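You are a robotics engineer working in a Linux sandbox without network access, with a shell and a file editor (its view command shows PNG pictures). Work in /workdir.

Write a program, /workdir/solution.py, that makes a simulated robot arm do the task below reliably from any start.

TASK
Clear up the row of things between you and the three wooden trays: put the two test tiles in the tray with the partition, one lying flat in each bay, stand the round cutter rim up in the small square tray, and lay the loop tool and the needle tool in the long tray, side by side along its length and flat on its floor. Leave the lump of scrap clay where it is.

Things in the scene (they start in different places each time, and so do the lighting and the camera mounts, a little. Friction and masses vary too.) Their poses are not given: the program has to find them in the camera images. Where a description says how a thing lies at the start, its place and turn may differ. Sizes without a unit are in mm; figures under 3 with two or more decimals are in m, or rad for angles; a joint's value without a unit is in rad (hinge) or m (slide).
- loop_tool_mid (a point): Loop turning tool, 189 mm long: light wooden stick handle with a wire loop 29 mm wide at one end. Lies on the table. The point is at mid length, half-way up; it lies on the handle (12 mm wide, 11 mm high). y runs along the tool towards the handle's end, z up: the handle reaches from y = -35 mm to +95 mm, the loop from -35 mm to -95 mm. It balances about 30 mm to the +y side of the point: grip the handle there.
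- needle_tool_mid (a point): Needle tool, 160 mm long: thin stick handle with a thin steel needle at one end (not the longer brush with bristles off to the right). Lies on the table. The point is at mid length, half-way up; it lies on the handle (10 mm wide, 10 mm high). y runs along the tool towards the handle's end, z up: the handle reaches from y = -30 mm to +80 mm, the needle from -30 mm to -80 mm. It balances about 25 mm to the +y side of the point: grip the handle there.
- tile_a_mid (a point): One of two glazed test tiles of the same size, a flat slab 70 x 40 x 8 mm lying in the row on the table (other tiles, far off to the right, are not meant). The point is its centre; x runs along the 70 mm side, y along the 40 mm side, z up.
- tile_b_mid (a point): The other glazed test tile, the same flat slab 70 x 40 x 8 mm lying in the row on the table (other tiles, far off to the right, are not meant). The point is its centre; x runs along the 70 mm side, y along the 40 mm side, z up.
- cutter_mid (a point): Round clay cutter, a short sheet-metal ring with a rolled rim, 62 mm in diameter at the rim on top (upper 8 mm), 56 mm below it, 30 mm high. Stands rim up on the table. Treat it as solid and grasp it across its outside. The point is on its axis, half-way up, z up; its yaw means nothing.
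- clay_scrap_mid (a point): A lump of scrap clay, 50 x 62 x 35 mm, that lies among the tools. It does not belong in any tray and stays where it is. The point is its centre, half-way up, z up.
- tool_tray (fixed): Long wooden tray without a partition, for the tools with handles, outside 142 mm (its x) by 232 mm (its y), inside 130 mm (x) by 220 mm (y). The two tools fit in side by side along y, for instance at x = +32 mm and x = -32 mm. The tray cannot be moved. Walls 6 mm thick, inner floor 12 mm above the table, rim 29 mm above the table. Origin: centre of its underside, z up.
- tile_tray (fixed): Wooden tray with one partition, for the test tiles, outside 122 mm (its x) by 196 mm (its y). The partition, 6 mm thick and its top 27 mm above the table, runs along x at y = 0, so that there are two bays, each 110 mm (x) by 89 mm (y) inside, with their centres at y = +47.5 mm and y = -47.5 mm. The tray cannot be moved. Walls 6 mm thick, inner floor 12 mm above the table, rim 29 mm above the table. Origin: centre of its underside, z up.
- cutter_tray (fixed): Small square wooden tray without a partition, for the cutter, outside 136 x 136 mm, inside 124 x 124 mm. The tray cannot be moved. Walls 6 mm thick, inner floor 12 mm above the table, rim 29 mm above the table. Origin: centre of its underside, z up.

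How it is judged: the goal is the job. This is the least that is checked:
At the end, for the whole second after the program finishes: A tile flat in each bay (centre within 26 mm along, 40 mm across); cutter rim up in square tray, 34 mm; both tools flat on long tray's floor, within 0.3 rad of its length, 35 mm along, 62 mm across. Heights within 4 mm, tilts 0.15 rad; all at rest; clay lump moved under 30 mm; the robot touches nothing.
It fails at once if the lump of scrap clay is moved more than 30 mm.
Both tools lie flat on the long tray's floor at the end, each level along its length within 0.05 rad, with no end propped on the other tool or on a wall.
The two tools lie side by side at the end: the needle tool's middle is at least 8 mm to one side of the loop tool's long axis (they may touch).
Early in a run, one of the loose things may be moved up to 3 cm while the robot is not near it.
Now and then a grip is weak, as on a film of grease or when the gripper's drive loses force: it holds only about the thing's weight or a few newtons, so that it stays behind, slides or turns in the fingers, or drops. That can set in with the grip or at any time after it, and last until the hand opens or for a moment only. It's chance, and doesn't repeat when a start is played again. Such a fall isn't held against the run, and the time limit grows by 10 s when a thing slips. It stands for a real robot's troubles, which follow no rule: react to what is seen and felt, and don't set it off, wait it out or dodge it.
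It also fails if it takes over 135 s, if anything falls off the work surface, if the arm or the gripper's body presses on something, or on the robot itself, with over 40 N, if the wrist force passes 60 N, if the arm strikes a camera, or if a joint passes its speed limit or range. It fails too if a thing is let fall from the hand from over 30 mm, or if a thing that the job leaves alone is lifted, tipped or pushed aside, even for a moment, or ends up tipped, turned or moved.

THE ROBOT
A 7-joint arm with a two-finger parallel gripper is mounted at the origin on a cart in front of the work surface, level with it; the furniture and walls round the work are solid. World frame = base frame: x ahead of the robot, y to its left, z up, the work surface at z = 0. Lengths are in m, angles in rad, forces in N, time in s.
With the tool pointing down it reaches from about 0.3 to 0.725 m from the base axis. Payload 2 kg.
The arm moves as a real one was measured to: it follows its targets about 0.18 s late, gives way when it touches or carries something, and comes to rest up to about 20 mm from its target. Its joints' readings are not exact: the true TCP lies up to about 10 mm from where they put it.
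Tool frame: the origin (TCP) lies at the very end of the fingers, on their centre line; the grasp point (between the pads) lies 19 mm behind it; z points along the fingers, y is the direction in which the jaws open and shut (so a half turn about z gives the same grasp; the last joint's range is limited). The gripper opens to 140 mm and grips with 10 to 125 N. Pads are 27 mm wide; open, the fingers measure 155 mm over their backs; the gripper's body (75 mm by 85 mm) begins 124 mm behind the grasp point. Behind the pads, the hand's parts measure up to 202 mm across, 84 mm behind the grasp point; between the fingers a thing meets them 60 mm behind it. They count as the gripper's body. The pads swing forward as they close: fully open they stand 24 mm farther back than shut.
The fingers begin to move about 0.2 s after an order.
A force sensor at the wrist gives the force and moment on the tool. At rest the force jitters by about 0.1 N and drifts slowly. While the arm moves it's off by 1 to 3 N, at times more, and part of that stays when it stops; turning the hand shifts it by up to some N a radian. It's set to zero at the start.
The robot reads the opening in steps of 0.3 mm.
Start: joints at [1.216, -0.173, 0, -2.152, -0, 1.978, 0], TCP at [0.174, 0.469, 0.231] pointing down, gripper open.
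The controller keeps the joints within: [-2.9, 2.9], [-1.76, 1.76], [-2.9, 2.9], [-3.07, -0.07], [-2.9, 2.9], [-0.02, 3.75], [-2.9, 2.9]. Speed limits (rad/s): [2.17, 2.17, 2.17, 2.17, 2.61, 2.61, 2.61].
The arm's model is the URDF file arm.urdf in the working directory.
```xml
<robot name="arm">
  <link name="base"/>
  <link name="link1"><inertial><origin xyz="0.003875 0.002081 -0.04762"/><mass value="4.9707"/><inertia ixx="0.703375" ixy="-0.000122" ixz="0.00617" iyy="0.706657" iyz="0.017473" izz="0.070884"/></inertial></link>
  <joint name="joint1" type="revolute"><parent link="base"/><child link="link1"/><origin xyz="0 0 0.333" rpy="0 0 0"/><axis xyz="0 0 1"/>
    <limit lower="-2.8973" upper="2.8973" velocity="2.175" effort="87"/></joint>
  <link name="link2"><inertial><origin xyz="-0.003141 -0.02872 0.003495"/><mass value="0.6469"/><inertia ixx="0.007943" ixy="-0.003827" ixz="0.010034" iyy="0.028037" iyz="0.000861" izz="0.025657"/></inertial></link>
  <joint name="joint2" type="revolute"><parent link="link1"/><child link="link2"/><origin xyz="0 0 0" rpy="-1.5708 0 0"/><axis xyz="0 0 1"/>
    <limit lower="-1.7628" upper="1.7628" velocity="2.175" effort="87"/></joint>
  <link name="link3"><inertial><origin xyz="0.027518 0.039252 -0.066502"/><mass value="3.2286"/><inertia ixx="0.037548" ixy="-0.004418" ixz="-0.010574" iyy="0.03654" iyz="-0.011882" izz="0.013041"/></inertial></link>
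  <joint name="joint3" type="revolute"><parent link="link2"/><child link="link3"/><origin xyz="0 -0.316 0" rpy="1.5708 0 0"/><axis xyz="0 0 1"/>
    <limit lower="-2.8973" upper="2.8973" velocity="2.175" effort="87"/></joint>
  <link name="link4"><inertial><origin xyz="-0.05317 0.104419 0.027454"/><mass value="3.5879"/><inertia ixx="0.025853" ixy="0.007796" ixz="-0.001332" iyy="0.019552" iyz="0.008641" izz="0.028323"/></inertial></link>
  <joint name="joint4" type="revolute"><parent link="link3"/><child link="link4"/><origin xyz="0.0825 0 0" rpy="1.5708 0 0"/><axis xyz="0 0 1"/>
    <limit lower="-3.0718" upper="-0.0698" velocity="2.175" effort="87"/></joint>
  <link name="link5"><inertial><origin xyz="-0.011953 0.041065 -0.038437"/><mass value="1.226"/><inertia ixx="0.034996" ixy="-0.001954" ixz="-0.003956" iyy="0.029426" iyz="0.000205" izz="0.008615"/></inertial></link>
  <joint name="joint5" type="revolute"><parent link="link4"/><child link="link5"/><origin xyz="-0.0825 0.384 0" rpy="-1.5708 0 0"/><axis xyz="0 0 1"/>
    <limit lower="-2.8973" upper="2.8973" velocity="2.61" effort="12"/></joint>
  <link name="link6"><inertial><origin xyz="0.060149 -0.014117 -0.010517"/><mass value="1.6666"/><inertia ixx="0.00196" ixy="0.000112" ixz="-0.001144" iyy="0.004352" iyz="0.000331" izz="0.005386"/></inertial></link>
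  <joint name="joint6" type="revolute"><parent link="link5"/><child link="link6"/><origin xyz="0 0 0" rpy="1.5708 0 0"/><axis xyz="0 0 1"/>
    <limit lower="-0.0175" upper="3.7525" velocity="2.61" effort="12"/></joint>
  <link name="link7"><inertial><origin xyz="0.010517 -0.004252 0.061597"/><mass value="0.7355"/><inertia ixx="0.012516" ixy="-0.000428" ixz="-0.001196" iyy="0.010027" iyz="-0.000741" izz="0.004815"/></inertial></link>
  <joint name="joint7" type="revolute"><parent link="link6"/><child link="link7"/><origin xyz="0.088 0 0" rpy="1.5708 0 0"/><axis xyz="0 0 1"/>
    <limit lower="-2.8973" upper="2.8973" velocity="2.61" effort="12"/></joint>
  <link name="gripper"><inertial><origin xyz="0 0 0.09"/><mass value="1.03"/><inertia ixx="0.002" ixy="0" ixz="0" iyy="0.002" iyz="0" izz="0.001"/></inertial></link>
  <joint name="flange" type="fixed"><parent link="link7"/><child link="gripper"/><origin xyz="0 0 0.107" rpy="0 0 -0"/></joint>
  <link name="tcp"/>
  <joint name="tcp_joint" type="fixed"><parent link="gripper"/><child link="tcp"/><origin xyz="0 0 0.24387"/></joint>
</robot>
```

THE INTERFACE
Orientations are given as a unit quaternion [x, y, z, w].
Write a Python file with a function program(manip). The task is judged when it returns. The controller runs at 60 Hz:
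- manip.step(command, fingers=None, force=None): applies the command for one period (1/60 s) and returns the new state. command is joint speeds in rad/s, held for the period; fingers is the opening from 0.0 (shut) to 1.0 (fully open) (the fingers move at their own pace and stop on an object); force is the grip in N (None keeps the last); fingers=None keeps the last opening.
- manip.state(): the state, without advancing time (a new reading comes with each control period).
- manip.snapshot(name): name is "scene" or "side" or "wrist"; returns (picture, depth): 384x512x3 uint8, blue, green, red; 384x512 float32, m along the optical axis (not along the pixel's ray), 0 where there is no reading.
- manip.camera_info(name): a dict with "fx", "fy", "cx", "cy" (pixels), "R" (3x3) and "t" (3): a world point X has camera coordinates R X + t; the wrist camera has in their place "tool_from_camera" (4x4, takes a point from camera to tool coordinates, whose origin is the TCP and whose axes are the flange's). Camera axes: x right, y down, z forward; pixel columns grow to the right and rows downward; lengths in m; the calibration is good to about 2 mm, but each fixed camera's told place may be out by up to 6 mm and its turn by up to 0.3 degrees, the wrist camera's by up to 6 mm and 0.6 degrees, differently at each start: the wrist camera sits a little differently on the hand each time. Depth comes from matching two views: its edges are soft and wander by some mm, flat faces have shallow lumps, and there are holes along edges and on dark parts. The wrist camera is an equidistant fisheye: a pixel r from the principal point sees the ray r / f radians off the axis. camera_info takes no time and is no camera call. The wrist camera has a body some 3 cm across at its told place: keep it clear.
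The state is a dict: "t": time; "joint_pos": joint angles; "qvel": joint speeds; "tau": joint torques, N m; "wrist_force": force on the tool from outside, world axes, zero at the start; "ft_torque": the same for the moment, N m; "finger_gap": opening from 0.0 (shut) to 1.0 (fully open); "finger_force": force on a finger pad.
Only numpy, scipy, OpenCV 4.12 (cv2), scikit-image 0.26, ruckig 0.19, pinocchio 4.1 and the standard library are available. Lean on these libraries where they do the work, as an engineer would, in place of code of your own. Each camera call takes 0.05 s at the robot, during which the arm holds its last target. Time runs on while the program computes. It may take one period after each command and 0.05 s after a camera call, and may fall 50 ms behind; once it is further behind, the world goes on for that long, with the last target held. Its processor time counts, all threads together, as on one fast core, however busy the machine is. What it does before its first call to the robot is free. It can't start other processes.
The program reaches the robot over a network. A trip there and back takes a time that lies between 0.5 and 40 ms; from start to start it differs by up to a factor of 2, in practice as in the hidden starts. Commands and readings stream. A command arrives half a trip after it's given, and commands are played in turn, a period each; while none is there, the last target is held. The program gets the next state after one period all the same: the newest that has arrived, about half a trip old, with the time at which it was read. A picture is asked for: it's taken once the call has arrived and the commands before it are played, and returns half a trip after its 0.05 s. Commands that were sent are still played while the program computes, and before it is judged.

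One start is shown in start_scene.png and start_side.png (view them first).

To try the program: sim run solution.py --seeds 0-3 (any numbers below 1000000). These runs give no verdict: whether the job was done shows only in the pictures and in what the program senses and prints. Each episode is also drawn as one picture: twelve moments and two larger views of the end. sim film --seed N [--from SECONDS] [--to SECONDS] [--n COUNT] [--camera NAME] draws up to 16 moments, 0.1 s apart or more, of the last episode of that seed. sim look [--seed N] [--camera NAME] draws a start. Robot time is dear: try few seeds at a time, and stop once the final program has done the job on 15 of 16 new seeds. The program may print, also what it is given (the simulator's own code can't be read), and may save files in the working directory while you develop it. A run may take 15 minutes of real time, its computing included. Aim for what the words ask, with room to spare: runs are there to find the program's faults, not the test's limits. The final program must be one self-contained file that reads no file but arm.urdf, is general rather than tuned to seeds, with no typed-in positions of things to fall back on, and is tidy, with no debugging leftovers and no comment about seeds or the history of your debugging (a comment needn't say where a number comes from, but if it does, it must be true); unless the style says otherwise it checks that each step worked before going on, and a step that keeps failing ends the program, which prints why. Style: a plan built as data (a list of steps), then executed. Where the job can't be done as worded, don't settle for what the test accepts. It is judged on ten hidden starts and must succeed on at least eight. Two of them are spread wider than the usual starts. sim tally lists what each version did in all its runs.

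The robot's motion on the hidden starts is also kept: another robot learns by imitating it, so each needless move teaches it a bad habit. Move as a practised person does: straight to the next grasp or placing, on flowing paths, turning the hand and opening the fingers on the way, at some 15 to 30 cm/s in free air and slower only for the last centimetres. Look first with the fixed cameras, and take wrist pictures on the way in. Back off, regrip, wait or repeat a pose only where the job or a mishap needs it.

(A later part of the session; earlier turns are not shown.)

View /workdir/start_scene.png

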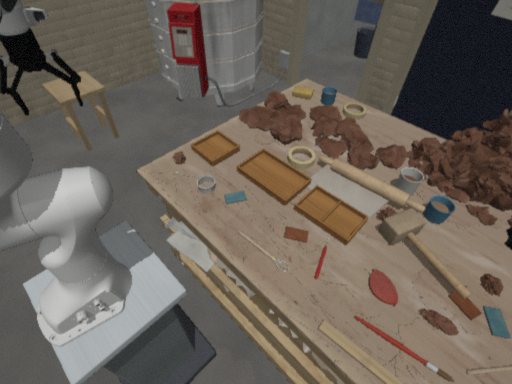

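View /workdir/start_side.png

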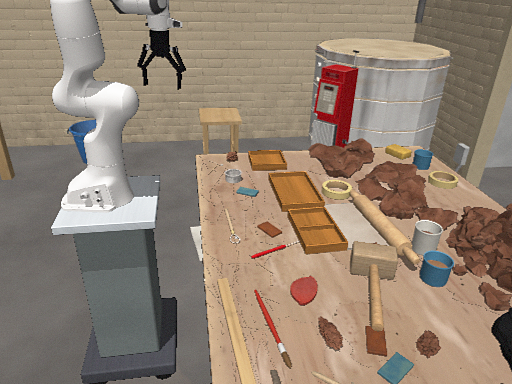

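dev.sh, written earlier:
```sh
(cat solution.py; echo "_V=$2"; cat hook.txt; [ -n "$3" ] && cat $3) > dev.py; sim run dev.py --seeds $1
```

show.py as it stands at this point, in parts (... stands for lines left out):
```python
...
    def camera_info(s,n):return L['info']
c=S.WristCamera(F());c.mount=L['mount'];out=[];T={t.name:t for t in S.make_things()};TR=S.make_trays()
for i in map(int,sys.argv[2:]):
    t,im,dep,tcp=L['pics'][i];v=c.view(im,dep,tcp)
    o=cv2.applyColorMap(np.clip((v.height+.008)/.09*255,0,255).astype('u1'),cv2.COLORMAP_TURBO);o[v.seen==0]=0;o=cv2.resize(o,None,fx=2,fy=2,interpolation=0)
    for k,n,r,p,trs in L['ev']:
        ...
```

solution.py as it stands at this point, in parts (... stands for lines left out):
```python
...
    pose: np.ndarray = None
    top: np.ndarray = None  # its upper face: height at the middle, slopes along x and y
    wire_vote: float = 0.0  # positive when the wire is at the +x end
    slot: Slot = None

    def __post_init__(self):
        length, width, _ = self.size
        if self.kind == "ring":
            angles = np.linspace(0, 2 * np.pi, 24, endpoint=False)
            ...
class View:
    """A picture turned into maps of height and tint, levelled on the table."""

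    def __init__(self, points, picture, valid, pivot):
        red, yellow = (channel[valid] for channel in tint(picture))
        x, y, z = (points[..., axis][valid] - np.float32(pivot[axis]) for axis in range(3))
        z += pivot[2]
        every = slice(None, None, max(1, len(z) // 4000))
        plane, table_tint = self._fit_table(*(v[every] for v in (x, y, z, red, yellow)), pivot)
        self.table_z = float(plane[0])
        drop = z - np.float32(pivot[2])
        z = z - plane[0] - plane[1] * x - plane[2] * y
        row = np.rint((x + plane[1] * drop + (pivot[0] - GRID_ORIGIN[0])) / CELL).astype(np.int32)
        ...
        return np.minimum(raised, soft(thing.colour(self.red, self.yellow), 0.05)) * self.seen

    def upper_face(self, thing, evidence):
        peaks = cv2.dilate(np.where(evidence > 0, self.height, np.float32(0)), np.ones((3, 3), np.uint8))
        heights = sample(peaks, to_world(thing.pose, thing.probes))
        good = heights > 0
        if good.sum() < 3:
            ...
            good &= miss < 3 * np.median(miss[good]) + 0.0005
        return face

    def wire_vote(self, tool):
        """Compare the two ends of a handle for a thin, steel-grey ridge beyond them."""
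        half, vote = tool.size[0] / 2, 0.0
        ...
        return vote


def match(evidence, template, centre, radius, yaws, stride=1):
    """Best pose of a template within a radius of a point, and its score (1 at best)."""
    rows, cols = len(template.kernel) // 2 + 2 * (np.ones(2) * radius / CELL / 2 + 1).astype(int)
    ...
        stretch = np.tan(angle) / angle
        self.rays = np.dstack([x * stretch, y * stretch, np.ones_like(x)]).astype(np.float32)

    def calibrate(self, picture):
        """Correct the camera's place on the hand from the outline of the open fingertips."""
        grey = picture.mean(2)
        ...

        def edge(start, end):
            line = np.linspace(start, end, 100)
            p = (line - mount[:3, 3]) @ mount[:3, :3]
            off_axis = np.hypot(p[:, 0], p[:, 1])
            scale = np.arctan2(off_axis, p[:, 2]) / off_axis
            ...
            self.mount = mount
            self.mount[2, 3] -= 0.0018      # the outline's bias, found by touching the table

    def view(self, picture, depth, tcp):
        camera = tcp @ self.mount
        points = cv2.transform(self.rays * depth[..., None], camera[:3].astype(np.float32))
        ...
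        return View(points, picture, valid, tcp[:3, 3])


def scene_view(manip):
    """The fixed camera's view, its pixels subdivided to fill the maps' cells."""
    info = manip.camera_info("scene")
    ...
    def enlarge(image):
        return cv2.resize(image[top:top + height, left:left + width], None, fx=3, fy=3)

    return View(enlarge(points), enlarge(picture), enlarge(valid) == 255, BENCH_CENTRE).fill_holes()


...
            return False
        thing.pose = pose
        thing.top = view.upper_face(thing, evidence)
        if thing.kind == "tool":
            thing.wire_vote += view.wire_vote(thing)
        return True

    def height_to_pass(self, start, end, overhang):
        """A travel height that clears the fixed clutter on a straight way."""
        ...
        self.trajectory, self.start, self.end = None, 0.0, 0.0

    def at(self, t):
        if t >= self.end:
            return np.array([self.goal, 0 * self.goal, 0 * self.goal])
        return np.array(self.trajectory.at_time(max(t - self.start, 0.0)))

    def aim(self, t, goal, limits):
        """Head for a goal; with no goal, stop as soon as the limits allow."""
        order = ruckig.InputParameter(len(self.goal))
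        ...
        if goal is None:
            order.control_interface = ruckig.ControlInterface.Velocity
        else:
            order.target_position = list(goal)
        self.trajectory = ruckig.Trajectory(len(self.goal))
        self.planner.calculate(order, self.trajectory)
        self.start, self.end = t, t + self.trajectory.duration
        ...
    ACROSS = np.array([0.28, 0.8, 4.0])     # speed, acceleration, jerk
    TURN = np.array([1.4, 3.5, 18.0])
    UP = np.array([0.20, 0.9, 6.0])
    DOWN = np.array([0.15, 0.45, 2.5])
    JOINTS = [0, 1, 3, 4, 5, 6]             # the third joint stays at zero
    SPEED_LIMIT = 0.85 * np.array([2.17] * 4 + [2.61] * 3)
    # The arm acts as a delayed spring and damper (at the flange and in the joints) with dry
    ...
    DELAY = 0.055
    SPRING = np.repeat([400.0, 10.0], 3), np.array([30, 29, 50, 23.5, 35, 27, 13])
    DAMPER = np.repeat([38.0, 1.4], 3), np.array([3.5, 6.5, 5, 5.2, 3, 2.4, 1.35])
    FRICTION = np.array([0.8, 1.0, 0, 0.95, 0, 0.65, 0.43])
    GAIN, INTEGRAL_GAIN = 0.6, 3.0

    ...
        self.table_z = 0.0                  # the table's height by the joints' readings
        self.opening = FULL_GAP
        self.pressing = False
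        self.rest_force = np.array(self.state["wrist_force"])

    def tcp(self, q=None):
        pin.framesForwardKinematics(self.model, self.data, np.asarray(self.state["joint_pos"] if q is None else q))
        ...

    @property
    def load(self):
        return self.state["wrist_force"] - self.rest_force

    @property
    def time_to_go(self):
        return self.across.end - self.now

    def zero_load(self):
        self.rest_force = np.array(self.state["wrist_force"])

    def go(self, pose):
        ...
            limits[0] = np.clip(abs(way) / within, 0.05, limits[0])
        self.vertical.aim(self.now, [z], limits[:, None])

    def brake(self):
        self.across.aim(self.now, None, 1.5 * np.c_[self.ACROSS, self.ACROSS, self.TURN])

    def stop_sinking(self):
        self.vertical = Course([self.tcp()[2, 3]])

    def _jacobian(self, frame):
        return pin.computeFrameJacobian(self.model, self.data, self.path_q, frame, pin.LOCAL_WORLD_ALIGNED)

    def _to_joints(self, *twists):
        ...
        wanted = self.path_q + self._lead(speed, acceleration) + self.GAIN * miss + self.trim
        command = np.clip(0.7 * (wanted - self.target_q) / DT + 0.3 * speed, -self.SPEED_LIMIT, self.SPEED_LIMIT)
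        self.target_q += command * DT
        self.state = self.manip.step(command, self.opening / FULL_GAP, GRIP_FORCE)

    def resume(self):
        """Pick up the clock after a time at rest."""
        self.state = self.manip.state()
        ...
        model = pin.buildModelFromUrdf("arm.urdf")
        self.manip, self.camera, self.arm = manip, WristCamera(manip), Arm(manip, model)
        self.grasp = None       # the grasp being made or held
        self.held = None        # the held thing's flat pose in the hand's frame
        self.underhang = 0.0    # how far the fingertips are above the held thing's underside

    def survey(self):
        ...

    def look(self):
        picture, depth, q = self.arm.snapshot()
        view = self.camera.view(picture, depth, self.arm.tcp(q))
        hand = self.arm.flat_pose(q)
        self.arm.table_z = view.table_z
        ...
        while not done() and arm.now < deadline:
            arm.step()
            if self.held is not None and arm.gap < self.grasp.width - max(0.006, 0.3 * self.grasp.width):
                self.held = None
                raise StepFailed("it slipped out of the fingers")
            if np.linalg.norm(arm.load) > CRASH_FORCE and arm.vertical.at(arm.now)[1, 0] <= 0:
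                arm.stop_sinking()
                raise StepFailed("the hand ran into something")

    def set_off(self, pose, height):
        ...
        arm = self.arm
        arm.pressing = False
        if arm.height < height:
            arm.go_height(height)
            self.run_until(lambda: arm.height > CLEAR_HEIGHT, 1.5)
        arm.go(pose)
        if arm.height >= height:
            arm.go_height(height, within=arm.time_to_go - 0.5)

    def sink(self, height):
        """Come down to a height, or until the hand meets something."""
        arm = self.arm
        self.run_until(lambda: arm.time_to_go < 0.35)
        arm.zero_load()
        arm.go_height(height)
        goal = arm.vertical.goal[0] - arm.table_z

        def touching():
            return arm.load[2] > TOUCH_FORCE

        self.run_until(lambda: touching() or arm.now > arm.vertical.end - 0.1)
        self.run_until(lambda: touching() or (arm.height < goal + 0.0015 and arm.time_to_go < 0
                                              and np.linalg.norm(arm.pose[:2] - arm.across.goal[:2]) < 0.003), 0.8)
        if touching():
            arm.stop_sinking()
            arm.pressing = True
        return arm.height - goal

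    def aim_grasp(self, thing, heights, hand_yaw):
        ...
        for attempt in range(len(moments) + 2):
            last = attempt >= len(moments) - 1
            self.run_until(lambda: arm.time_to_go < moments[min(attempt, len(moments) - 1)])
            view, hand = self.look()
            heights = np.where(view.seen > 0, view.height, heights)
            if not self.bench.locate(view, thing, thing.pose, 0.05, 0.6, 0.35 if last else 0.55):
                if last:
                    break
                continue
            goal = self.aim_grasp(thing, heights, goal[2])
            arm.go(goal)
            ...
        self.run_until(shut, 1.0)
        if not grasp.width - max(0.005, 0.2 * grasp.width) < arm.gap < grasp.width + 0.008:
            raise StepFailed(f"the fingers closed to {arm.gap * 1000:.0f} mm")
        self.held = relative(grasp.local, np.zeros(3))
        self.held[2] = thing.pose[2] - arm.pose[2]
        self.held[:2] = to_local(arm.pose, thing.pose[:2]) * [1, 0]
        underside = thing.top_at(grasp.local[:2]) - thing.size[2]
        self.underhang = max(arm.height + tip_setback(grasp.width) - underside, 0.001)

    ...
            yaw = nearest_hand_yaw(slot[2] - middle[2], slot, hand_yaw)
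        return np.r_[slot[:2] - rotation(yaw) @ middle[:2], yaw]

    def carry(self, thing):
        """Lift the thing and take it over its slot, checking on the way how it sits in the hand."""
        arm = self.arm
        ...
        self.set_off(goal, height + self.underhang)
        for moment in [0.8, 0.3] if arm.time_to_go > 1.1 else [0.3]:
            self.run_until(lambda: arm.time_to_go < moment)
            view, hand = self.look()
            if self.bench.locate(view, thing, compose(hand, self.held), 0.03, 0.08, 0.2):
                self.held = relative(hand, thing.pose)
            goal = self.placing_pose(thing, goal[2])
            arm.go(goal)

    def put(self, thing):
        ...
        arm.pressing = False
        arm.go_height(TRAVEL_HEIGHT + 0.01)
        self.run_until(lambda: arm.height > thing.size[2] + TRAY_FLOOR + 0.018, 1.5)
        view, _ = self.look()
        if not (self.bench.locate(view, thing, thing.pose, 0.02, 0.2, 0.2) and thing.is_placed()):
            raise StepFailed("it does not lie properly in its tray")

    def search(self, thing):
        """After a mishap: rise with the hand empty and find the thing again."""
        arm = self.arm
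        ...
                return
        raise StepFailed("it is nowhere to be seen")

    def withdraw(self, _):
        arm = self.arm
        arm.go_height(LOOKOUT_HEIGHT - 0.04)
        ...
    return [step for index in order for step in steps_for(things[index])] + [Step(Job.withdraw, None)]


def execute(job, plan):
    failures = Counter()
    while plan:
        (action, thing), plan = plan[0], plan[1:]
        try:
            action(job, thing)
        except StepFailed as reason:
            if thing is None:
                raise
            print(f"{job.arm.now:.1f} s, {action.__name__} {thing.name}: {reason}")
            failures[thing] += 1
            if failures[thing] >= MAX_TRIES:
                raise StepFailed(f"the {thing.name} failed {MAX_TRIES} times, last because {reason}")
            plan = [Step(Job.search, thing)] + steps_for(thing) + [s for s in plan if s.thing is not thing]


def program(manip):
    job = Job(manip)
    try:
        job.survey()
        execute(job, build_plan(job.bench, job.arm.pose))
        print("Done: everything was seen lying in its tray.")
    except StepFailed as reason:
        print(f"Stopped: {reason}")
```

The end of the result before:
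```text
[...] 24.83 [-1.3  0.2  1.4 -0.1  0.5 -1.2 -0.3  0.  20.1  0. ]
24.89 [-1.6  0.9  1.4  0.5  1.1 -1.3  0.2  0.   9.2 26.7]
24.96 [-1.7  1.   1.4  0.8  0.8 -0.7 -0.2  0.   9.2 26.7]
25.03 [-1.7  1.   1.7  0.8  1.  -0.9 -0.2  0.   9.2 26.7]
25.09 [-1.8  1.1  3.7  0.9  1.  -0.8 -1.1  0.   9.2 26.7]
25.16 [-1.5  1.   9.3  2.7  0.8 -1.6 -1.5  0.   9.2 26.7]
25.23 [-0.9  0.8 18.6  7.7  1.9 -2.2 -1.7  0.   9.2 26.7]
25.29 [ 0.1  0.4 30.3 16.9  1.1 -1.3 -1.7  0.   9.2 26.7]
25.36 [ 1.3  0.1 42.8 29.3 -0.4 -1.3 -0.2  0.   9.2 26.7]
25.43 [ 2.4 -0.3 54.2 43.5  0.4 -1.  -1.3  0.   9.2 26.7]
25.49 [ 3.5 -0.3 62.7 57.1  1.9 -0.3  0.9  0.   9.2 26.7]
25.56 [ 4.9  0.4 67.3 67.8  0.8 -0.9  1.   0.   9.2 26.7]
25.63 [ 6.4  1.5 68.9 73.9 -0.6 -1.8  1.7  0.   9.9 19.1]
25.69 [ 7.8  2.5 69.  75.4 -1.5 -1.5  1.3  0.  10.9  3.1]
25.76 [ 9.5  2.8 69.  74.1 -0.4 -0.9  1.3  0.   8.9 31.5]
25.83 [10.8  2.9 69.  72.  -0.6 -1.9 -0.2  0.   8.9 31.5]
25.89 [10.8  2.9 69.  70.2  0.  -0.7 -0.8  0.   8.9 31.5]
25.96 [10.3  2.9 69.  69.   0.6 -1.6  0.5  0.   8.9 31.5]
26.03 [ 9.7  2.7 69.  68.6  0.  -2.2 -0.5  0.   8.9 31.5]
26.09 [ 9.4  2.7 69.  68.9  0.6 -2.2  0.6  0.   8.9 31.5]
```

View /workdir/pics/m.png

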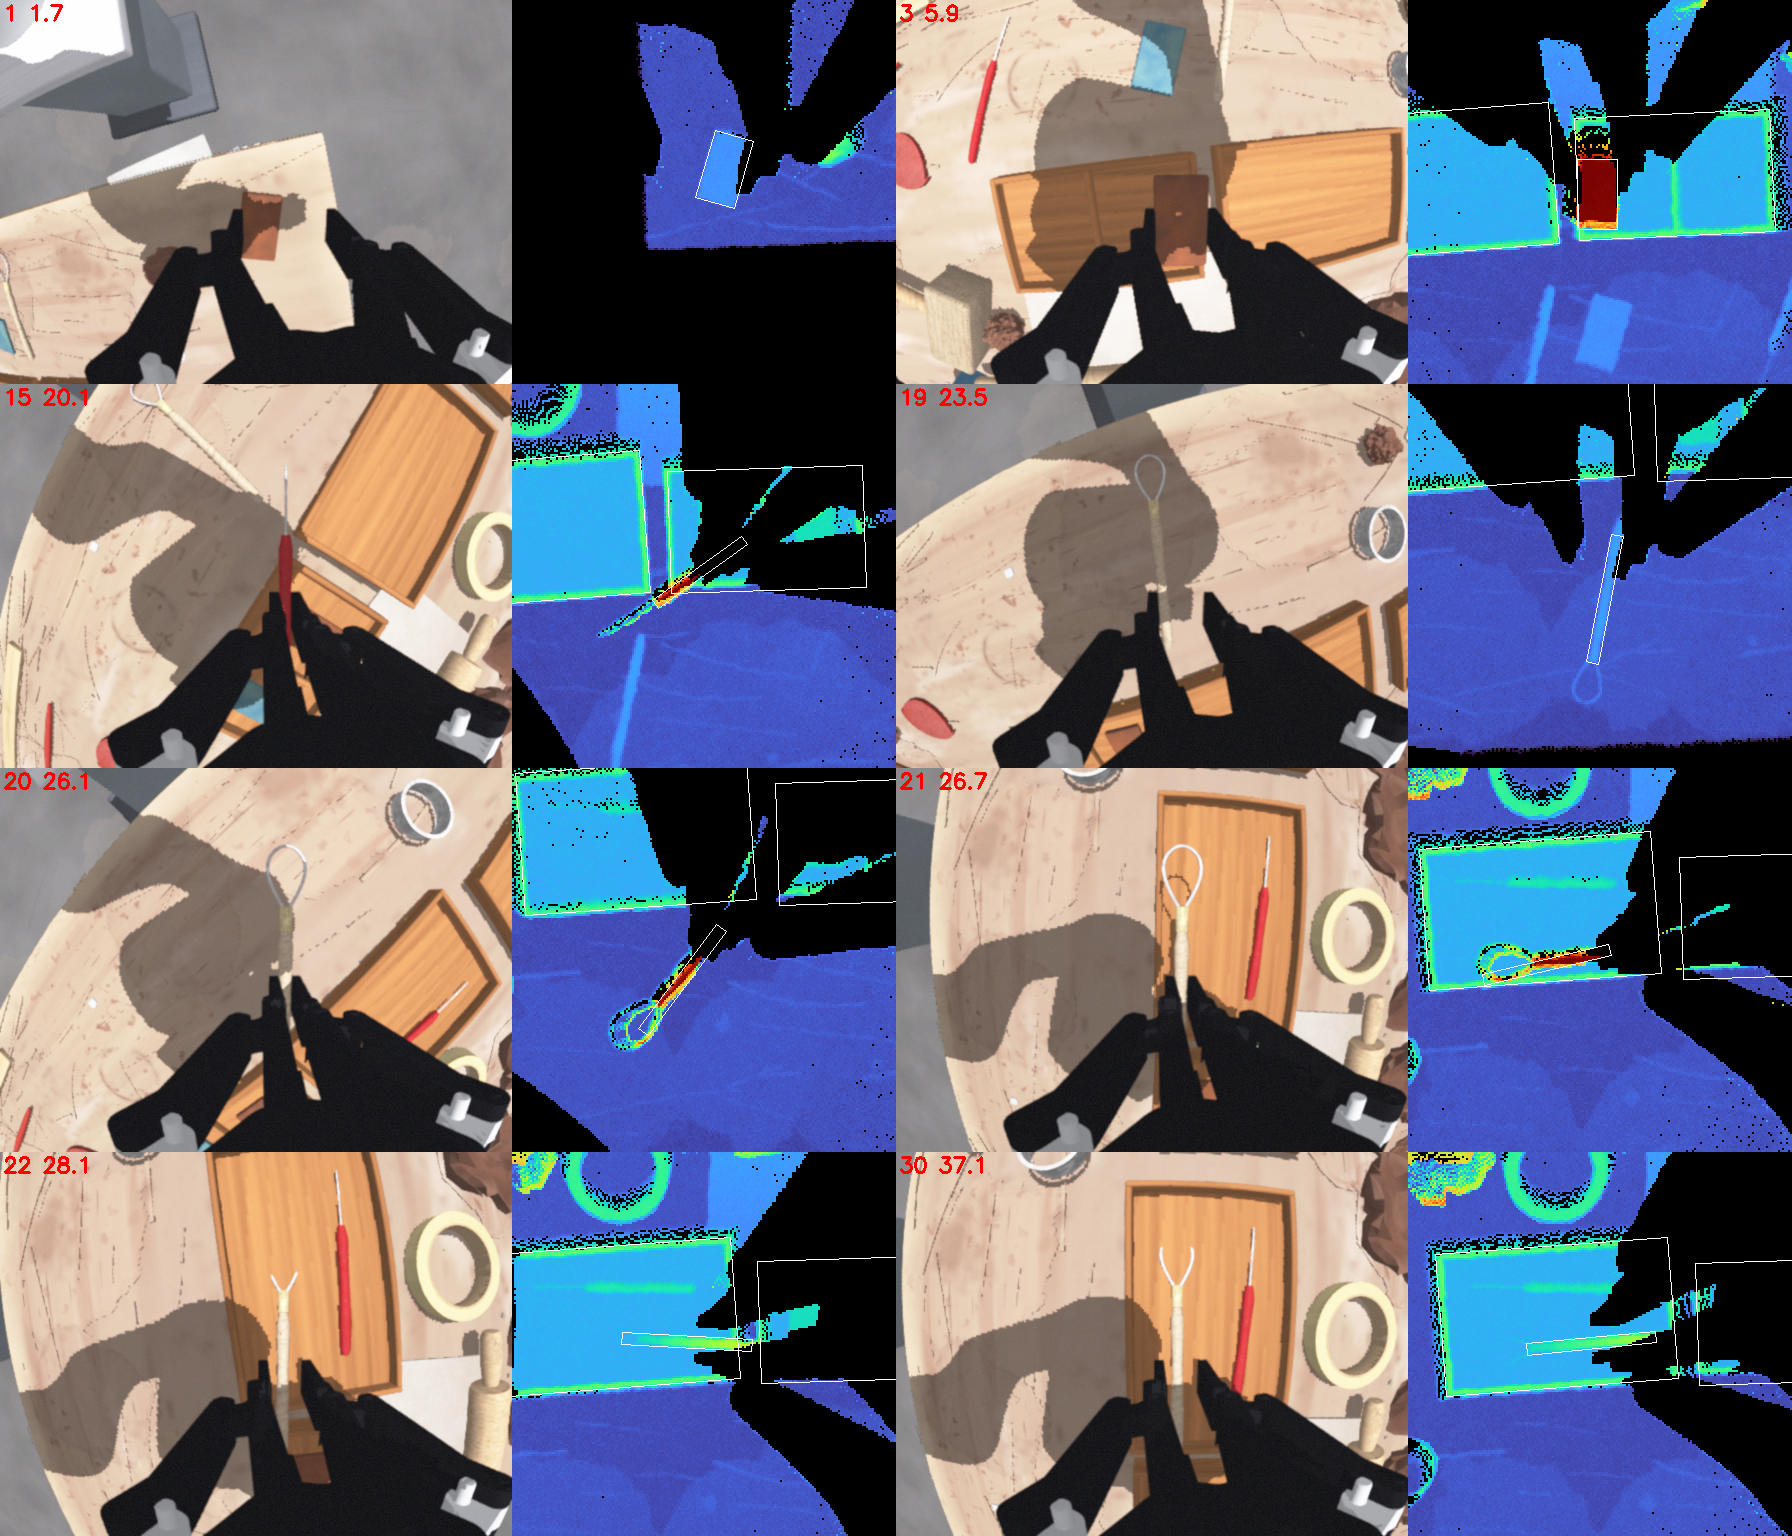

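```bash
cd /workdir; python - <<'E'
s=open('solution.py').read()
def rep(a,b):
    global s
    assert s.count(a)==1,(s.count(a),a);s=s.replace(a,b)
def between(a,b,new):
    global s
    i=s.index(a);j=s.index(b,i);s=s[:i]+new+s[j:]
rep("    def __init__(self, points, picture, valid, pivot):\n        red, yellow = (channel[valid] for channel in tint(picture))",
"    def __init__(self, points, tints, valid, pivot):\n        red, yellow = (channel[valid] for channel in tints)")
rep("        self.table_z = float(plane[0])\n","        self.table_z, self.table_tint = float(plane[0]), table_tint\n")
rep("View(enlarge(points), enlarge(picture),","View(enlarge(points), tint(enlarge(picture)),")
rep("""        peaks = cv2.dilate(np.where(evidence > 0, self.height, np.float32(0)), np.ones((3, 3), np.uint8))
""","""        peaks = np.where(evidence > 0, self.height, np.float32(0))
        if thing.kind != "tile":
            peaks = cv2.dilate(peaks, np.ones((3, 3), np.uint8))
""")
between("    def wire_vote(self, tool)","def match(",'''
class WristView(View):
    """A wrist picture's maps, and its pixels for what is too thin or too near for the maps."""

    def __init__(self, camera, picture, depth, tcp):
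        self.camera, self.depth, self.tcp = camera, depth, tcp
        self.world_from_camera = tcp @ camera.mount
        self.points = cv2.transform(camera.rays * depth[..., None], self.world_from_camera[:3].astype(np.float32))
        dark = cv2.cvtColor(picture, cv2.COLOR_BGR2GRAY) < 62
        hand = (dark & (depth < 0.24)) | ((depth > 0) & (depth < 0.16))
        hand = cv2.morphologyEx(hand.astype(np.uint8), cv2.MORPH_OPEN, np.ones((2, 2), np.uint8))
        self.clear = cv2.dilate(hand, np.ones((7, 7), np.uint8)) == 0
        self.tints = tint(picture)
        super().__init__(self.points, self.tints, self.clear & (depth > 0), tcp[:3, 3])

    def wire_vote(self, tool):
        """Compare the two ends of a handle for a thin, steel-grey ridge beyond them."""
        half, vote = tool.size[0] / 2, 0.0
        reach = tool.wire[1] / 2 + 0.004
        across = span(-reach - 0.005, reach + 0.005, 0.0007)
        for end in (-1, 1):
            local = lattice(end * span(half + 0.012, half + tool.wire[0] - 0.008), across)
            z = tool.top_at(local) - tool.size[2] / 2 + self.table_z
            pixels = self.camera.project(np.dstack([to_world(tool.pose, local), z]), self.world_from_camera)
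            clear, yellow, depth = (map_coordinates(image, pixels, order=0)
                                    for image in (self.clear, self.tints[1], self.depth))
            ground = np.median(yellow, 1, keepdims=True)
            usable = (clear.mean(1) > 0.8) & (ground[:, 0] > self.table_tint[1] - 0.06)
            greyer = ground - yellow > 0.045
            nearer = depth < np.percentile(depth, 65, axis=1, keepdims=True) - 0.001
            wire = (greyer & nearer & clear)[:, abs(across) <= reach].any(1)
            vote += end * np.sum(wire[usable] - 0.35) / len(wire)
        return vote

    def held_end(self, thing):
        """How far a held thing sticks out on the camera's side, if it lies about level."""
        smooth = cv2.morphologyEx(self.depth, cv2.MORPH_GRADIENT, np.ones((3, 3), np.uint8)) < 0.006
        near = self.clear & smooth & (self.depth > 0) & (self.depth < 0.26)
        x, y, z = ((self.points[near] - self.tcp[:3, 3]) @ self.tcp[:3, :3]).T
        red, yellow = (channel[near] - table for channel, table in zip(self.tints, self.table_tint))
        on_it = (abs(y) < thing.size[1] / 2) & (abs(z) < 0.03) & (x < 0) & (thing.colour(red, yellow) > 0)
        if on_it.sum() < 40 or abs(np.polyfit(x[on_it], z[on_it], 1)[0]) > 0.25:
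            return None
        return 0.003 - np.percentile(x[on_it], 1)


''')
between("    def view(self, picture, depth, tcp)","def scene_view","\n")
rep('''    def calibrate(self, picture):''','''    def project(self, points, camera_pose):
        """Rows and columns at which a camera at that pose sees points."""
        x, y, z = np.moveaxis((points - camera_pose[:3, 3]) @ camera_pose[:3, :3], -1, 0)
        off_axis = np.maximum(np.hypot(x, y), 1e-9)
        scale = np.arctan2(off_axis, z) / off_axis
        return np.array([self.info["cy"] + self.info["fy"] * scale * y, self.info["cx"] + self.info["fx"] * scale * x])

    def calibrate(self, picture):''')
between("            p = (line - mount","            level =","            shade = map_coordinates(grey, self.project(line, mount), order=1)\n")
rep("self.camera.view(picture, depth, self.arm.tcp(q))","WristView(self.camera, picture, depth, self.arm.tcp(q))")
rep('''        if thing.kind == "tool":
            thing.wire_vote += view.wire_vote(thing)
        return True
''','''        if thing.kind == "tool" and abs(thing.top[1]) < 0.06:
            thing.wire_vote += view.wire_vote(thing)
        return True

    def review(self, view, hand):
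        """Notice if a mishap has disturbed something that was already in its tray."""
        for thing in self.things:
            if (thing.done and np.linalg.norm(thing.pose[:2] - hand[:2]) < 0.18
                    and self.locate(view, thing, thing.pose, 0.03, 0.4, 0.55)):
                thing.done = thing.is_placed()
''')
rep("    slot: Slot = None\n","    slot: Slot = None\n    done: bool = False      # seen lying in its slot\n    failures: int = 0\n")
between("            if self.bench.locate(view, thing, compose(hand","            goal = self.placing_pose(thing, goal[2])","            self.note_hold(thing, view, hand)\n")
rep('''    def carry(self, thing):''','''    def note_hold(self, thing, view, hand):
        """Take account of a thing that has slid along the pads."""
        if thing.kind == "ring":
            return
        end = view.held_end(thing)
        length = thing.size[0] if self.grasp.width == thing.size[1] else thing.size[1]
        if end is not None and 0.006 < abs(length / 2 - end - self.held[0]) < 0.045:
            self.held[0] = length / 2 - end
        if thing.kind == "tool" and end is not None:
            thing.pose = compose(hand, self.held)
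            thing.top = np.array([view.tcp[2, 3] - view.table_z - self.underhang + thing.size[2], 0, 0])
            thing.wire_vote += view.wire_vote(thing)

    def carry(self, thing):''')
rep('''        self.held = relative(grasp.local, np.zeros(3))
        self.held[2] = thing.pose[2] - arm.pose[2]
        self.held[:2] = to_local(arm.pose, thing.pose[:2]) * [1, 0]
''','''        self.held = relative(arm.pose, thing.pose) * [1, 0, 1]      # the fingers centre it and square it up
        self.held[2] -= wrap(self.held[2], np.pi / 2)
''')
# gentler touchdown
rep("    def aim(self, t, goal, limits):","    def aim(self, t, goal, limits, end_speed=0.0):")
rep("            order.target_position = list(goal)\n","            order.target_position, order.target_velocity = list(goal), [end_speed] * len(goal)\n")
rep('''        if t >= self.end:
            return np.array([self.goal, 0 * self.goal, 0 * self.goal])
''','''        if t >= self.end:
            return np.array([self.goal, 0 * self.goal, 0 * self.goal])
''')
rep('''    def brake(self):''','''    def approach(self, height):
        """Sink so as to pass through a height at creeping speed."""
        self.vertical.aim(self.now, [height + self.table_z], self.DOWN[:, None], -self.CREEP[0])

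    def creep(self, height):
        self.vertical.aim(self.now, [height + self.table_z], self.CREEP[:, None])

    def brake(self):''')
rep("    DOWN = np.array([0.15, 0.45, 2.5])\n","    DOWN = np.array([0.15, 0.5, 3.0])\n    CREEP = np.array([0.025, 0.5, 3.0])\n")
rep('''        arm.go_height(height)
        goal = arm.vertical.goal[0] - arm.table_z

        def touching():
            return arm.load[2] > TOUCH_FORCE

''','''
        def touching():
            return arm.load[2] > TOUCH_FORCE

        if arm.height > height + 0.02:
            arm.approach(height + 0.007)
            self.run_until(lambda: touching() or arm.now > arm.vertical.end - 1.01 * DT)
        arm.creep(height)
''')
rep("arm.height < goal + 0.0015","arm.height < height + 0.0015");rep("return arm.height - goal","return arm.height - height")
rep('''        return self.state["wrist_force"] - self.rest_force''','''        return np.median(self.forces, axis=0) - self.rest_force''')
rep('''    def zero_load(self):
        self.rest_force = np.array(self.state["wrist_force"])''','''    def zero_load(self):
        self.rest_force = np.median(self.forces, axis=0)''')
rep('''        self.rest_force = np.array(self.state["wrist_force"])
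''','''        self.forces = deque([self.state["wrist_force"]], maxlen=3)
        self.rest_force = np.zeros(3)
''')
rep("GRIP_FORCE)\n","GRIP_FORCE)\n        self.forces.append(self.state[\"wrist_force\"])\n")
rep("and arm.vertical.at(arm.now)[1, 0] <= 0:","and not arm.pressing and arm.vertical.goal[0] < arm.tcp()[2, 3] + 0.01:")
rep('''                arm.stop_sinking()
                raise''','''                arm.stop_sinking()
                raise''')
rep('''        self.vertical = Course([self.tcp()[2, 3]])

''','''        self.vertical = Course([self.tcp()[2, 3]])
        self.pressing = True

''')
rep("            arm.stop_sinking()\n            arm.pressing = True\n","            arm.stop_sinking()\n")
rep('''        view, _ = self.look()
        if not (self.bench.locate(view, thing, thing.pose, 0.02, 0.2, 0.2) and thing.is_placed()):
''','''        view, hand = self.look()
        if thing.failures:
            self.bench.review(view, hand)
        thing.done = self.bench.locate(view, thing, thing.pose, 0.02, 0.2, 0.2) and thing.is_placed()
        if not thing.done:
''')
between("    def search(self, thing)","    def withdraw",'''    def look_for(self, thing, spot, radius):
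        view, hand = self.look()
        if not self.bench.locate(view, thing, np.r_[spot[:2], thing.pose[2]], radius, np.pi / 2, 0.45):
            return False
        self.bench.review(view, hand)
        thing.done = thing.is_placed()
        return True

    def search(self, thing):
        """After a mishap: rise with the hand empty and find the thing again."""
        arm = self.arm
        arm.brake()
        if self.held is not None:
            self.sink(self.underhang)
            thing.pose, self.held = compose(arm.pose, self.held), None
        if arm.opening == 0:
            self.let_go()
        arm.pressing = False
        arm.go_height(TRAVEL_HEIGHT + 0.02)
        self.run_until(lambda: arm.height > TRAVEL_HEIGHT - 0.02)
        arm.opening = max(arm.opening, thing.size[1] + 0.022)
        self.run_until(lambda: arm.now > arm.vertical.end - 0.1 and arm.time_to_go < 0.1)
        thing.wire_vote = np.clip(thing.wire_vote, -0.8, 0.8)
        if self.look_for(thing, thing.pose, 0.12):
            return
        # The camera sees best behind the hand: stand past the place, then look along the whole bench.
        side = BENCH_EXTENT[1] * np.sign(thing.pose[1] - BENCH_CENTRE[1])
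        spots = [np.r_[thing.pose[:2], arm.pose[2]]] + [BENCH_CENTRE + [0, k * side, 0] for k in (0.6, 0, -0.6)]
        for spot in spots:
            lookout = compose(spot, np.array([0.10, 0, 0]))
            distance = np.hypot(*lookout[:2])
            lookout[:2] *= np.clip(distance, REACH[0] + 0.03, REACH[1] - 0.05) / distance
            self.set_off(lookout, LOOKOUT_HEIGHT)
            self.run_until(lambda: arm.time_to_go < 0.2)
            if self.look_for(thing, spot, 0.19):
                return
        raise StepFailed("it is nowhere to be seen")

''')
rep('''                self.held = None
                raise StepFailed("it slipped''','''                self.carried.pose, self.held = compose(arm.pose, self.held), None
                raise StepFailed("it slipped''')
rep("        self.held = None        # the held","        self.carried = None     # the thing last taken\n        self.held = None        # the held")
rep("        self.held = relative(arm.pose, thing.pose) *","        self.carried = thing\n        self.held = relative(arm.pose, thing.pose) *")
between("def execute(job, plan)","def program",'''def execute(job, plan):
    """Run the steps in turn. After a failure the thing is looked for and its steps start afresh."""
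    while plan:
        (action, thing), plan = plan[0], plan[1:]
        if thing is not None and thing.done:
            continue
        try:
            action(job, thing)
        except StepFailed as reason:
            if thing is None:
                raise
            print(f"{job.arm.now:.1f} s, {action.__name__} {thing.name}: {reason}")
            thing.failures += 1
            if thing.failures >= MAX_TRIES:
                raise StepFailed(f"the {thing.name} failed {MAX_TRIES} times, last because {reason}")
            plan = [Step(Job.search, thing)] + steps_for(thing) + [step for step in plan if step.thing is not thing]
        for other in job.bench.things:
            if not other.done and all(step.thing is not other for step in plan):
                plan[-1:-1] = steps_for(other)


''')
rep("Counter, ","")
rep("FRICTION = np.array([0.8, 1.0, 0, 0.95, 0, 0.65, 0.43])","FRICTION = np.array([0.7, 0.85, 0, 0.8, 0, 0.55, 0.38])")
open('solution.py','w').write(s)
E
sed -i 's/v=c.view(im,dep,tcp)/v=S.WristView(c,im,dep,tcp)/' show.py
cat >> hook.txt <<'E'
_wrap(WristView,'held_end',lambda v,r,t:print(f'   hold #{len(_L["pics"])-1}',None if r is None else round((t.size[0]/2-r-_J[0].held[0])*1000,1)) if _V or r is None or abs(t.size[0]/2-r-_J[0].held[0])>.006 else 0)
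_wrap(WristView,'wire_vote',lambda v,r,t:print(f'   vote #{len(_L["pics"])-1} {r:.2f} (had {t.wire_vote:.2f})') if _V or r*t.wire_vote<0 else 0)
E
bash dev.sh 0-1 1
```

```text
seed 0: ran (48.52 s, 0.34 s of it while the program computed)
  peaks (forces smoothed over 0.04 s; joint_speed as a share of its limit): {'wrist_N': 12.08, 'joint_speed': 0.75}
  printed:
    [0.65, 0.61, 0.56, 0.87, 0.84, 0.72, 0.81, 0.46]
       1.2 #0 True sc[0.88] d[11.  0. 25.] top[ 9.4  1.4 -0.4] v0.00 tz1.3
       1.7 #1 True sc[0.67] d[-4. -2. 16.] top[ 8.9 -5.9 13.5] v0.00 tz1.9
    3.6 took brown tile loc[0 0 0] h1.6 at1.9 gap38.2 op62 F25 pressFalse uh2.4
       hold #2 -3.7
       hold #3 -4.1
    8.4 put at14.5 pressFalse
       8.8 #4 True sc[0.46, 0.55, 0.35, 0.87] d[-2.  0. 45.] top[21.2  4.8 -0.2] v0.00 tz3.5
    8.8 ok err [-1.  1.] top [21.2  4.8 -0.2] vote 0.0
       9.2 #5 True sc[0.56, 0.42, 0.9] d[  0. -13.   9.] top[8.4 2.9 7.4] v0.00 tz3.4
       9.7 #6 True sc[0.16, 0.22, 0.92] d[1. 6. 8.] top[ 8.5  0.7 10.8] v0.00 tz3.1
    11.3 took blue tile loc[0 0 0] h1.9 at1.1 gap38.2 op62 F25 pressFalse uh2.0
       hold #7 -0.5
       hold #8 -0.8
    14.3 put at14.0 pressFalse
       14.7 #9 True sc[0.23, 0.45, 0.49, 0.91] d[ 1. -0. 46.] top[21.   1.1 -2.9] v0.00 tz4.0
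    14.7 ok err [1. 1.] top [21.   1.1 -2.9] vote 0.0
       vote #10 -0.63 (had 0.00)
       15.0 #10 True sc[0.51, 0.82] d[  1. -11.  27.] top[10.5  0.9  0. ] v-0.63 tz3.7
       vote #11 -0.65 (had -0.63)
       15.5 #11 True sc[0.35, 0.66] d[-4.  6. 10.] top[11.  20.8  0. ] v-1.28 tz3.8
    17.3 took needle tool loc[0 0 0] h2.0 at3.4 gap8.5 op32 F26 pressFalse uh2.5
       hold #12 0.3
       vote #12 -0.65 (had -1.28)
       hold #13 0.3
       vote #13 -0.65 (had -1.93)
    21.5 put at16.1 pressFalse
       vote #14 -0.65 (had -2.58)
       21.9 #14 True sc[0.56, 0.58, 0.54, 0.64] d[-0. -0.  2.] top[23.1 -6.3  0. ] v-3.23 tz3.5
    21.9 ok err [-0.  0.] top [23.1 -6.3  0. ] vote -3.2
       vote #15 -0.51 (had 0.00)
       22.6 #15 True sc[0.48, 0.77] d[ 22. -17.  41.] top[10.9  4.9  0. ] v-0.51 tz3.1
       vote #16 -0.41 (had -0.51)
       23.1 #16 True sc[0.05, 0.23, 0.67] d[-20.   7.  18.] top[10.9 14.3  0. ] v-0.92 tz2.8
    25.4 took loop tool loc[0 0 0] h1.4 at1.9 gap9.2 op34 F26 pressFalse uh2.1
       hold #17 0.5
       vote #17 -0.36 (had -0.92)
       hold #18 0.5
       vote #18 -0.60 (had -1.28)
    28.4 put at20.3 pressTrue
       28.8 #19 True sc[0.36, 0.46, 0.5, 0.62] d[ 1.  4. 23.] top[ 28.9 128.    0. ] v-1.89 tz3.3
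    28.8 s, check loop tool: it does not lie properly in its tray
       29.1 #20 True sc[0.53, 0.67] d[-0. -4. -5.] top[ 29.6 133.    0. ] v-0.80 tz3.1
       29.1 #20 False sc[0.15] d[0. 0. 0.] top[21.2  4.8 -0.2] v0.00 tz3.1
       vote #20 -0.65 (had -3.23)
       29.1 #20 True sc[0.65] d[-0.  2.  8.] top[23.1 -0.2  0. ] v-3.88 tz3.1
       29.1 #21 True sc[0.52, 0.72] d[ 0. -1. -0.] top[ 29.7 136.2   0. ] v-0.80 tz3.0
    30.7 took loop tool loc[0 0 0] h19.7 at20.2 gap9.2 op34 F28 pressFalse uh1.6
       hold #22 -46.0
       vote #22 -0.32 (had -0.80)
    32.9 put at19.4 pressTrue
       33.3 #23 False sc[0.5, 0.5, 0.11] d[0. 0. 0.] top[21.2  4.8 -0.2] v0.00 tz3.3
       vote #23 -0.65 (had -3.88)
       33.3 #23 True sc[0.63] d[ 0.  1. -4.] top[23.2  2.9  0. ] v-4.53 tz3.3
       33.3 #23 True sc[0.63] d[ 1.  3. 21.] top[ 29.4 126.7   0. ] v-1.12 tz3.3
    33.3 s, check loop tool: it does not lie properly in its tray
       33.6 #24 True sc[0.53, 0.68] d[-0. -3. -3.] top[ 29.7 134.1   0. ] v-0.80 tz3.0
       33.6 #24 False sc[0.14] d[0. 0. 0.] top[21.2  4.8 -0.2] v0.00 tz3.0
       vote #24 -0.65 (had -4.53)
       33.6 #24 True sc[0.66] d[-0. -1. -2.] top[23.4 12.8  0. ] v-5.18 tz3.0
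       33.6 #25 True sc[0.52, 0.75] d[ 0. -1. -2.] top[ 29.9 134.7   0. ] v-0.80 tz3.0
    35.3 took loop tool loc[0 0 0] h19.9 at20.4 gap9.2 op34 F28 pressFalse uh1.6
       hold #26 -45.8
       vote #26 -0.36 (had -0.80)
    37.5 put at19.7 pressTrue
       37.9 #27 False sc[0.5, 0.51, 0.11] d[0. 0. 0.] top[21.2  4.8 -0.2] v0.00 tz3.3
       vote #27 -0.65 (had -5.18)
       37.9 #27 True sc[0.63] d[ 0.  1. -2.] top[23.  -5.1  0. ] v-5.83 tz3.3
       37.9 #27 True sc[0.64] d[ 0.  3. 19.] top[ 29.4 127.7   0. ] v-1.16 tz3.3
    37.9 s, check loop tool: it does not lie properly in its tray
       38.1 #28 True sc[0.52, 0.69] d[ 0. -3. -3.] top[ 29.6 130.5   0. ] v-0.80 tz3.1
       38.1 #28 False sc[0.13] d[0. 0. 0.] top[21.2  4.8 -0.2] v0.00 tz3.1
       vote #28 -0.65 (had -5.83)
       38.1 #28 True sc[0.66] d[-0. -1.  5.] top[23.2  9.2  0. ] v-6.48 tz3.1
       38.1 #29 True sc[0.52, 0.75] d[ 0. -1. -1.] top[ 30.1 131.    0. ] v-0.80 tz3.0
    39.9 took loop tool loc[0 0 0] h20.1 at20.9 gap9.2 op34 F28 pressFalse uh1.9
       hold #30 -45.7
       vote #30 -0.36 (had -0.80)
    42.1 put at20.2 pressTrue
       42.5 #31 False sc[0.49, 0.51, 0.11] d[0. 0. 0.] top[21.2  4.8 -0.2] v0.00 tz3.3
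       vote #31 -0.65 (had -6.48)
       42.5 #31 True sc[0.64] d[ 0.  1. -3.] top[23.2  1.5  0. ] v-7.13 tz3.3
       42.5 #31 True sc[0.65] d[ 0.  3. 17.] top[ 29.5 130.6   0. ] v-1.16 tz3.3
    42.5 s, check loop tool: it does not lie properly in its tray
       42.7 #32 True sc[0.53, 0.67] d[ 0. -2.  1.] top[ 29.7 133.2   0. ] v-0.80 tz3.0
       42.7 #32 False sc[0.14] d[0. 0. 0.] top[21.2  4.8 -0.2] v0.00 tz3.0
       vote #32 -0.65 (had -7.13)
       42.7 #32 True sc[0.66] d[-0. -1.  6.] top[23.3  7.6  0. ] v-7.78 tz3.0
       42.7 #33 True sc[0.53, 0.74] d[-0. -1. -4.] top[ 29.6 135.7   0. ] v-0.80 tz3.1
    44.3 took loop tool loc[0 0 0] h19.6 at20.0 gap9.2 op34 F28 pressFalse uh1.4
       hold #34 -46.2
       vote #34 -0.36 (had -0.80)
    46.6 put at19.2 pressTrue
       47.0 #35 False sc[0.49, 0.51, 0.1] d[0. 0. 0.] top[21.2  4.8 -0.2] v0.00 tz3.2
       vote #35 -0.65 (had -7.78)
       47.0 #35 True sc[0.64] d[ 0.  1. -7.] top[23.2  1.3  0. ] v-8.43 tz3.2
       47.0 #35 True sc[0.64] d[ 0.  2. 16.] top[ 29.4 127.4   0. ] v-1.16 tz3.2
    47.0 s, check loop tool: it does not lie properly in its tray
    Stopped: the loop tool failed 5 times, last because it does not lie properly in its tray
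    trip 0.0 file 1810
seed 1: ran (45.21 s, 0.33 s of it while the program computed)
  peaks (forces smoothed over 0.04 s; joint_speed as a share of its limit): {'wrist_N': 10.28, 'joint_speed': 0.6}
  printed:
    [0.61, 0.64, 0.57, 0.86, 0.9, 0.59, 0.86, 0.68]
       vote #0 0.55 (had 0.00)
       1.8 #0 True sc[0.76] d[ 2. 17. 44.] top[11.6 -2.5  0. ] v0.55 tz2.0
       vote #1 0.64 (had 0.55)
       2.3 #1 True sc[0.33, 0.66, 0.76] d[-4. -6.  8.] top[11.4 -5.   0. ] v1.19 tz2.5
    4.0 took loop tool loc[0.009 0.    0.   ] h1.4 at2.9 gap9.2 op34 F26 pressFalse uh2.6
       hold #2 -14.9
       vote #2 0.41 (had 1.19)
       hold #3 -0.0
       vote #3 0.41 (had 1.60)
    7.5 put at21.8 pressTrue
       7.9 #4 True sc[0.02, 0.57, 0.49, 0.68] d[-1. 10.  6.] top[  31.2 -131.2    0. ] v2.01 tz4.2
    7.9 s, check loop tool: it does not lie properly in its tray
       8.2 #5 True sc[0.49, 0.74] d[-0.  0. -4.] top[  31.3 -135.     0. ] v0.80 tz4.0
       8.2 #6 True sc[0.51, 0.76] d[ 0. -0. -4.] top[  31. -133.    0.] v0.80 tz4.2
    9.8 took loop tool loc[0 0 0] h21.0 at21.5 gap9.2 op34 F28 pressFalse uh1.6
       hold #7 -9.2
       vote #7 0.36 (had 0.80)
    12.2 put at19.5 pressTrue
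       vote #8 0.46 (had 1.16)
       12.6 #8 True sc[0.5, 0.5, 0.7] d[-0. -1.  6.] top[23.4 -0.4  0. ] v1.62 tz4.2
    12.6 ok err [-0. -2.] top [23.4 -0.4  0. ] vote 1.6
       13.5 #9 True sc[0.52, 0.91] d[ -2. -11.  14.] top[  8.    3.1 -10.1] v0.00 tz3.3
       14.0 #10 True sc[0.87] d[-0.  5.  5.] top[8.2 3.9 3.2] v0.00 tz3.0
    15.7 took brown tile loc[0 0 0] h1.1 at0.2 gap38.5 op62 F25 pressFalse uh1.3
       hold #11 -1.2
       hold #12 -1.2
    19.1 put at13.3 pressFalse
       19.5 #13 True sc[0.41, 0.51, 0.5, 0.85] d[ 1.  0. -5.] top[21.2  0.5  8.9] v0.00 tz3.1
    19.5 ok err [1. 8.] top [21.2  0.5  8.9] vote 0.0
       20.2 #14 True sc[0.44, 0.92] d[ -7. -28.  -7.] top[ 8.7 -3.7 -3.7] v0.00 tz2.8
       20.7 #15 True sc[0.53, 0.78] d[-0.  3.  8.] top[ 8.7 -0.1 -6.2] v0.00 tz3.0
    22.4 took blue tile loc[0 0 0] h1.5 at1.4 gap38.2 op62 F25 pressFalse uh2.1
       hold #16 -4.4
       hold #17 -4.3
    26.2 put at14.4 pressFalse
       26.7 #18 True sc[0.44, 0.53, 0.51, 0.88] d[-2. -0. 26.] top[21.4 -2.3 -3. ] v0.00 tz3.0
    26.7 ok err [-6.  5.] top [21.4 -2.3 -3. ] vote 0.0
       vote #19 0.65 (had 0.00)
       27.0 #19 True sc[0.52, 0.45, 0.79] d[  1. -11.  37.] top[10.6  2.1  0. ] v0.65 tz2.1
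       vote #20 1.00 (had 0.65)
       27.5 #20 True sc[0.24, 0.85] d[-4.  4. -2.] top[10.7  9.3  0. ] v1.65 tz2.5
    29.2 took needle tool loc[0 0 0] h1.7 at1.5 gap8.5 op32 F27 pressFalse uh1.0
       hold #21 2.2
       vote #21 0.35 (had 1.65)
       hold #22 1.6
       vote #22 0.35 (had 2.00)
    33.4 put at14.4 pressFalse
       vote #23 0.43 (had 2.35)
       33.9 #23 True sc[0.69, 0.5, 0.43, 0.78] d[-1.  2.  3.] top[22.5 -4.3  0. ] v2.78 tz4.4
    33.9 ok err [-1.  2.] top [22.5 -4.3  0. ] vote 2.8
       34.1 #24 True sc[0.48, 0.55] d[-10. -16.   0.] top[ 27.4 -15.7  18.7] v0.00 tz4.1
       35.9 #25 True sc[0.67] d[6. 6. 0.] top[ 27.3   2.3 -18.3] v0.00 tz3.4
    38.5 took cutter loc[0.    0.    0.262] h4.7 at2.5 gap57.6 op84 F25 pressFalse uh8.9
    42.5 put at18.6 pressFalse
       43.0 #28 True sc[0.6, 0.49, 0.6, 0.57] d[1. 0. 0.] top[40.8 18.   3.1] v0.00 tz2.9
    43.0 ok err [-1.  1.] top [40.8 18.   3.1] vote 0.0
    Done: everything was seen lying in its tray.
    trip 0.004 file 1811
seed 0 drawn, picture: /workdir/pics/film_29_0.png
seed 1 drawn, picture: /workdir/pics/film_29_1.png
2 run
```

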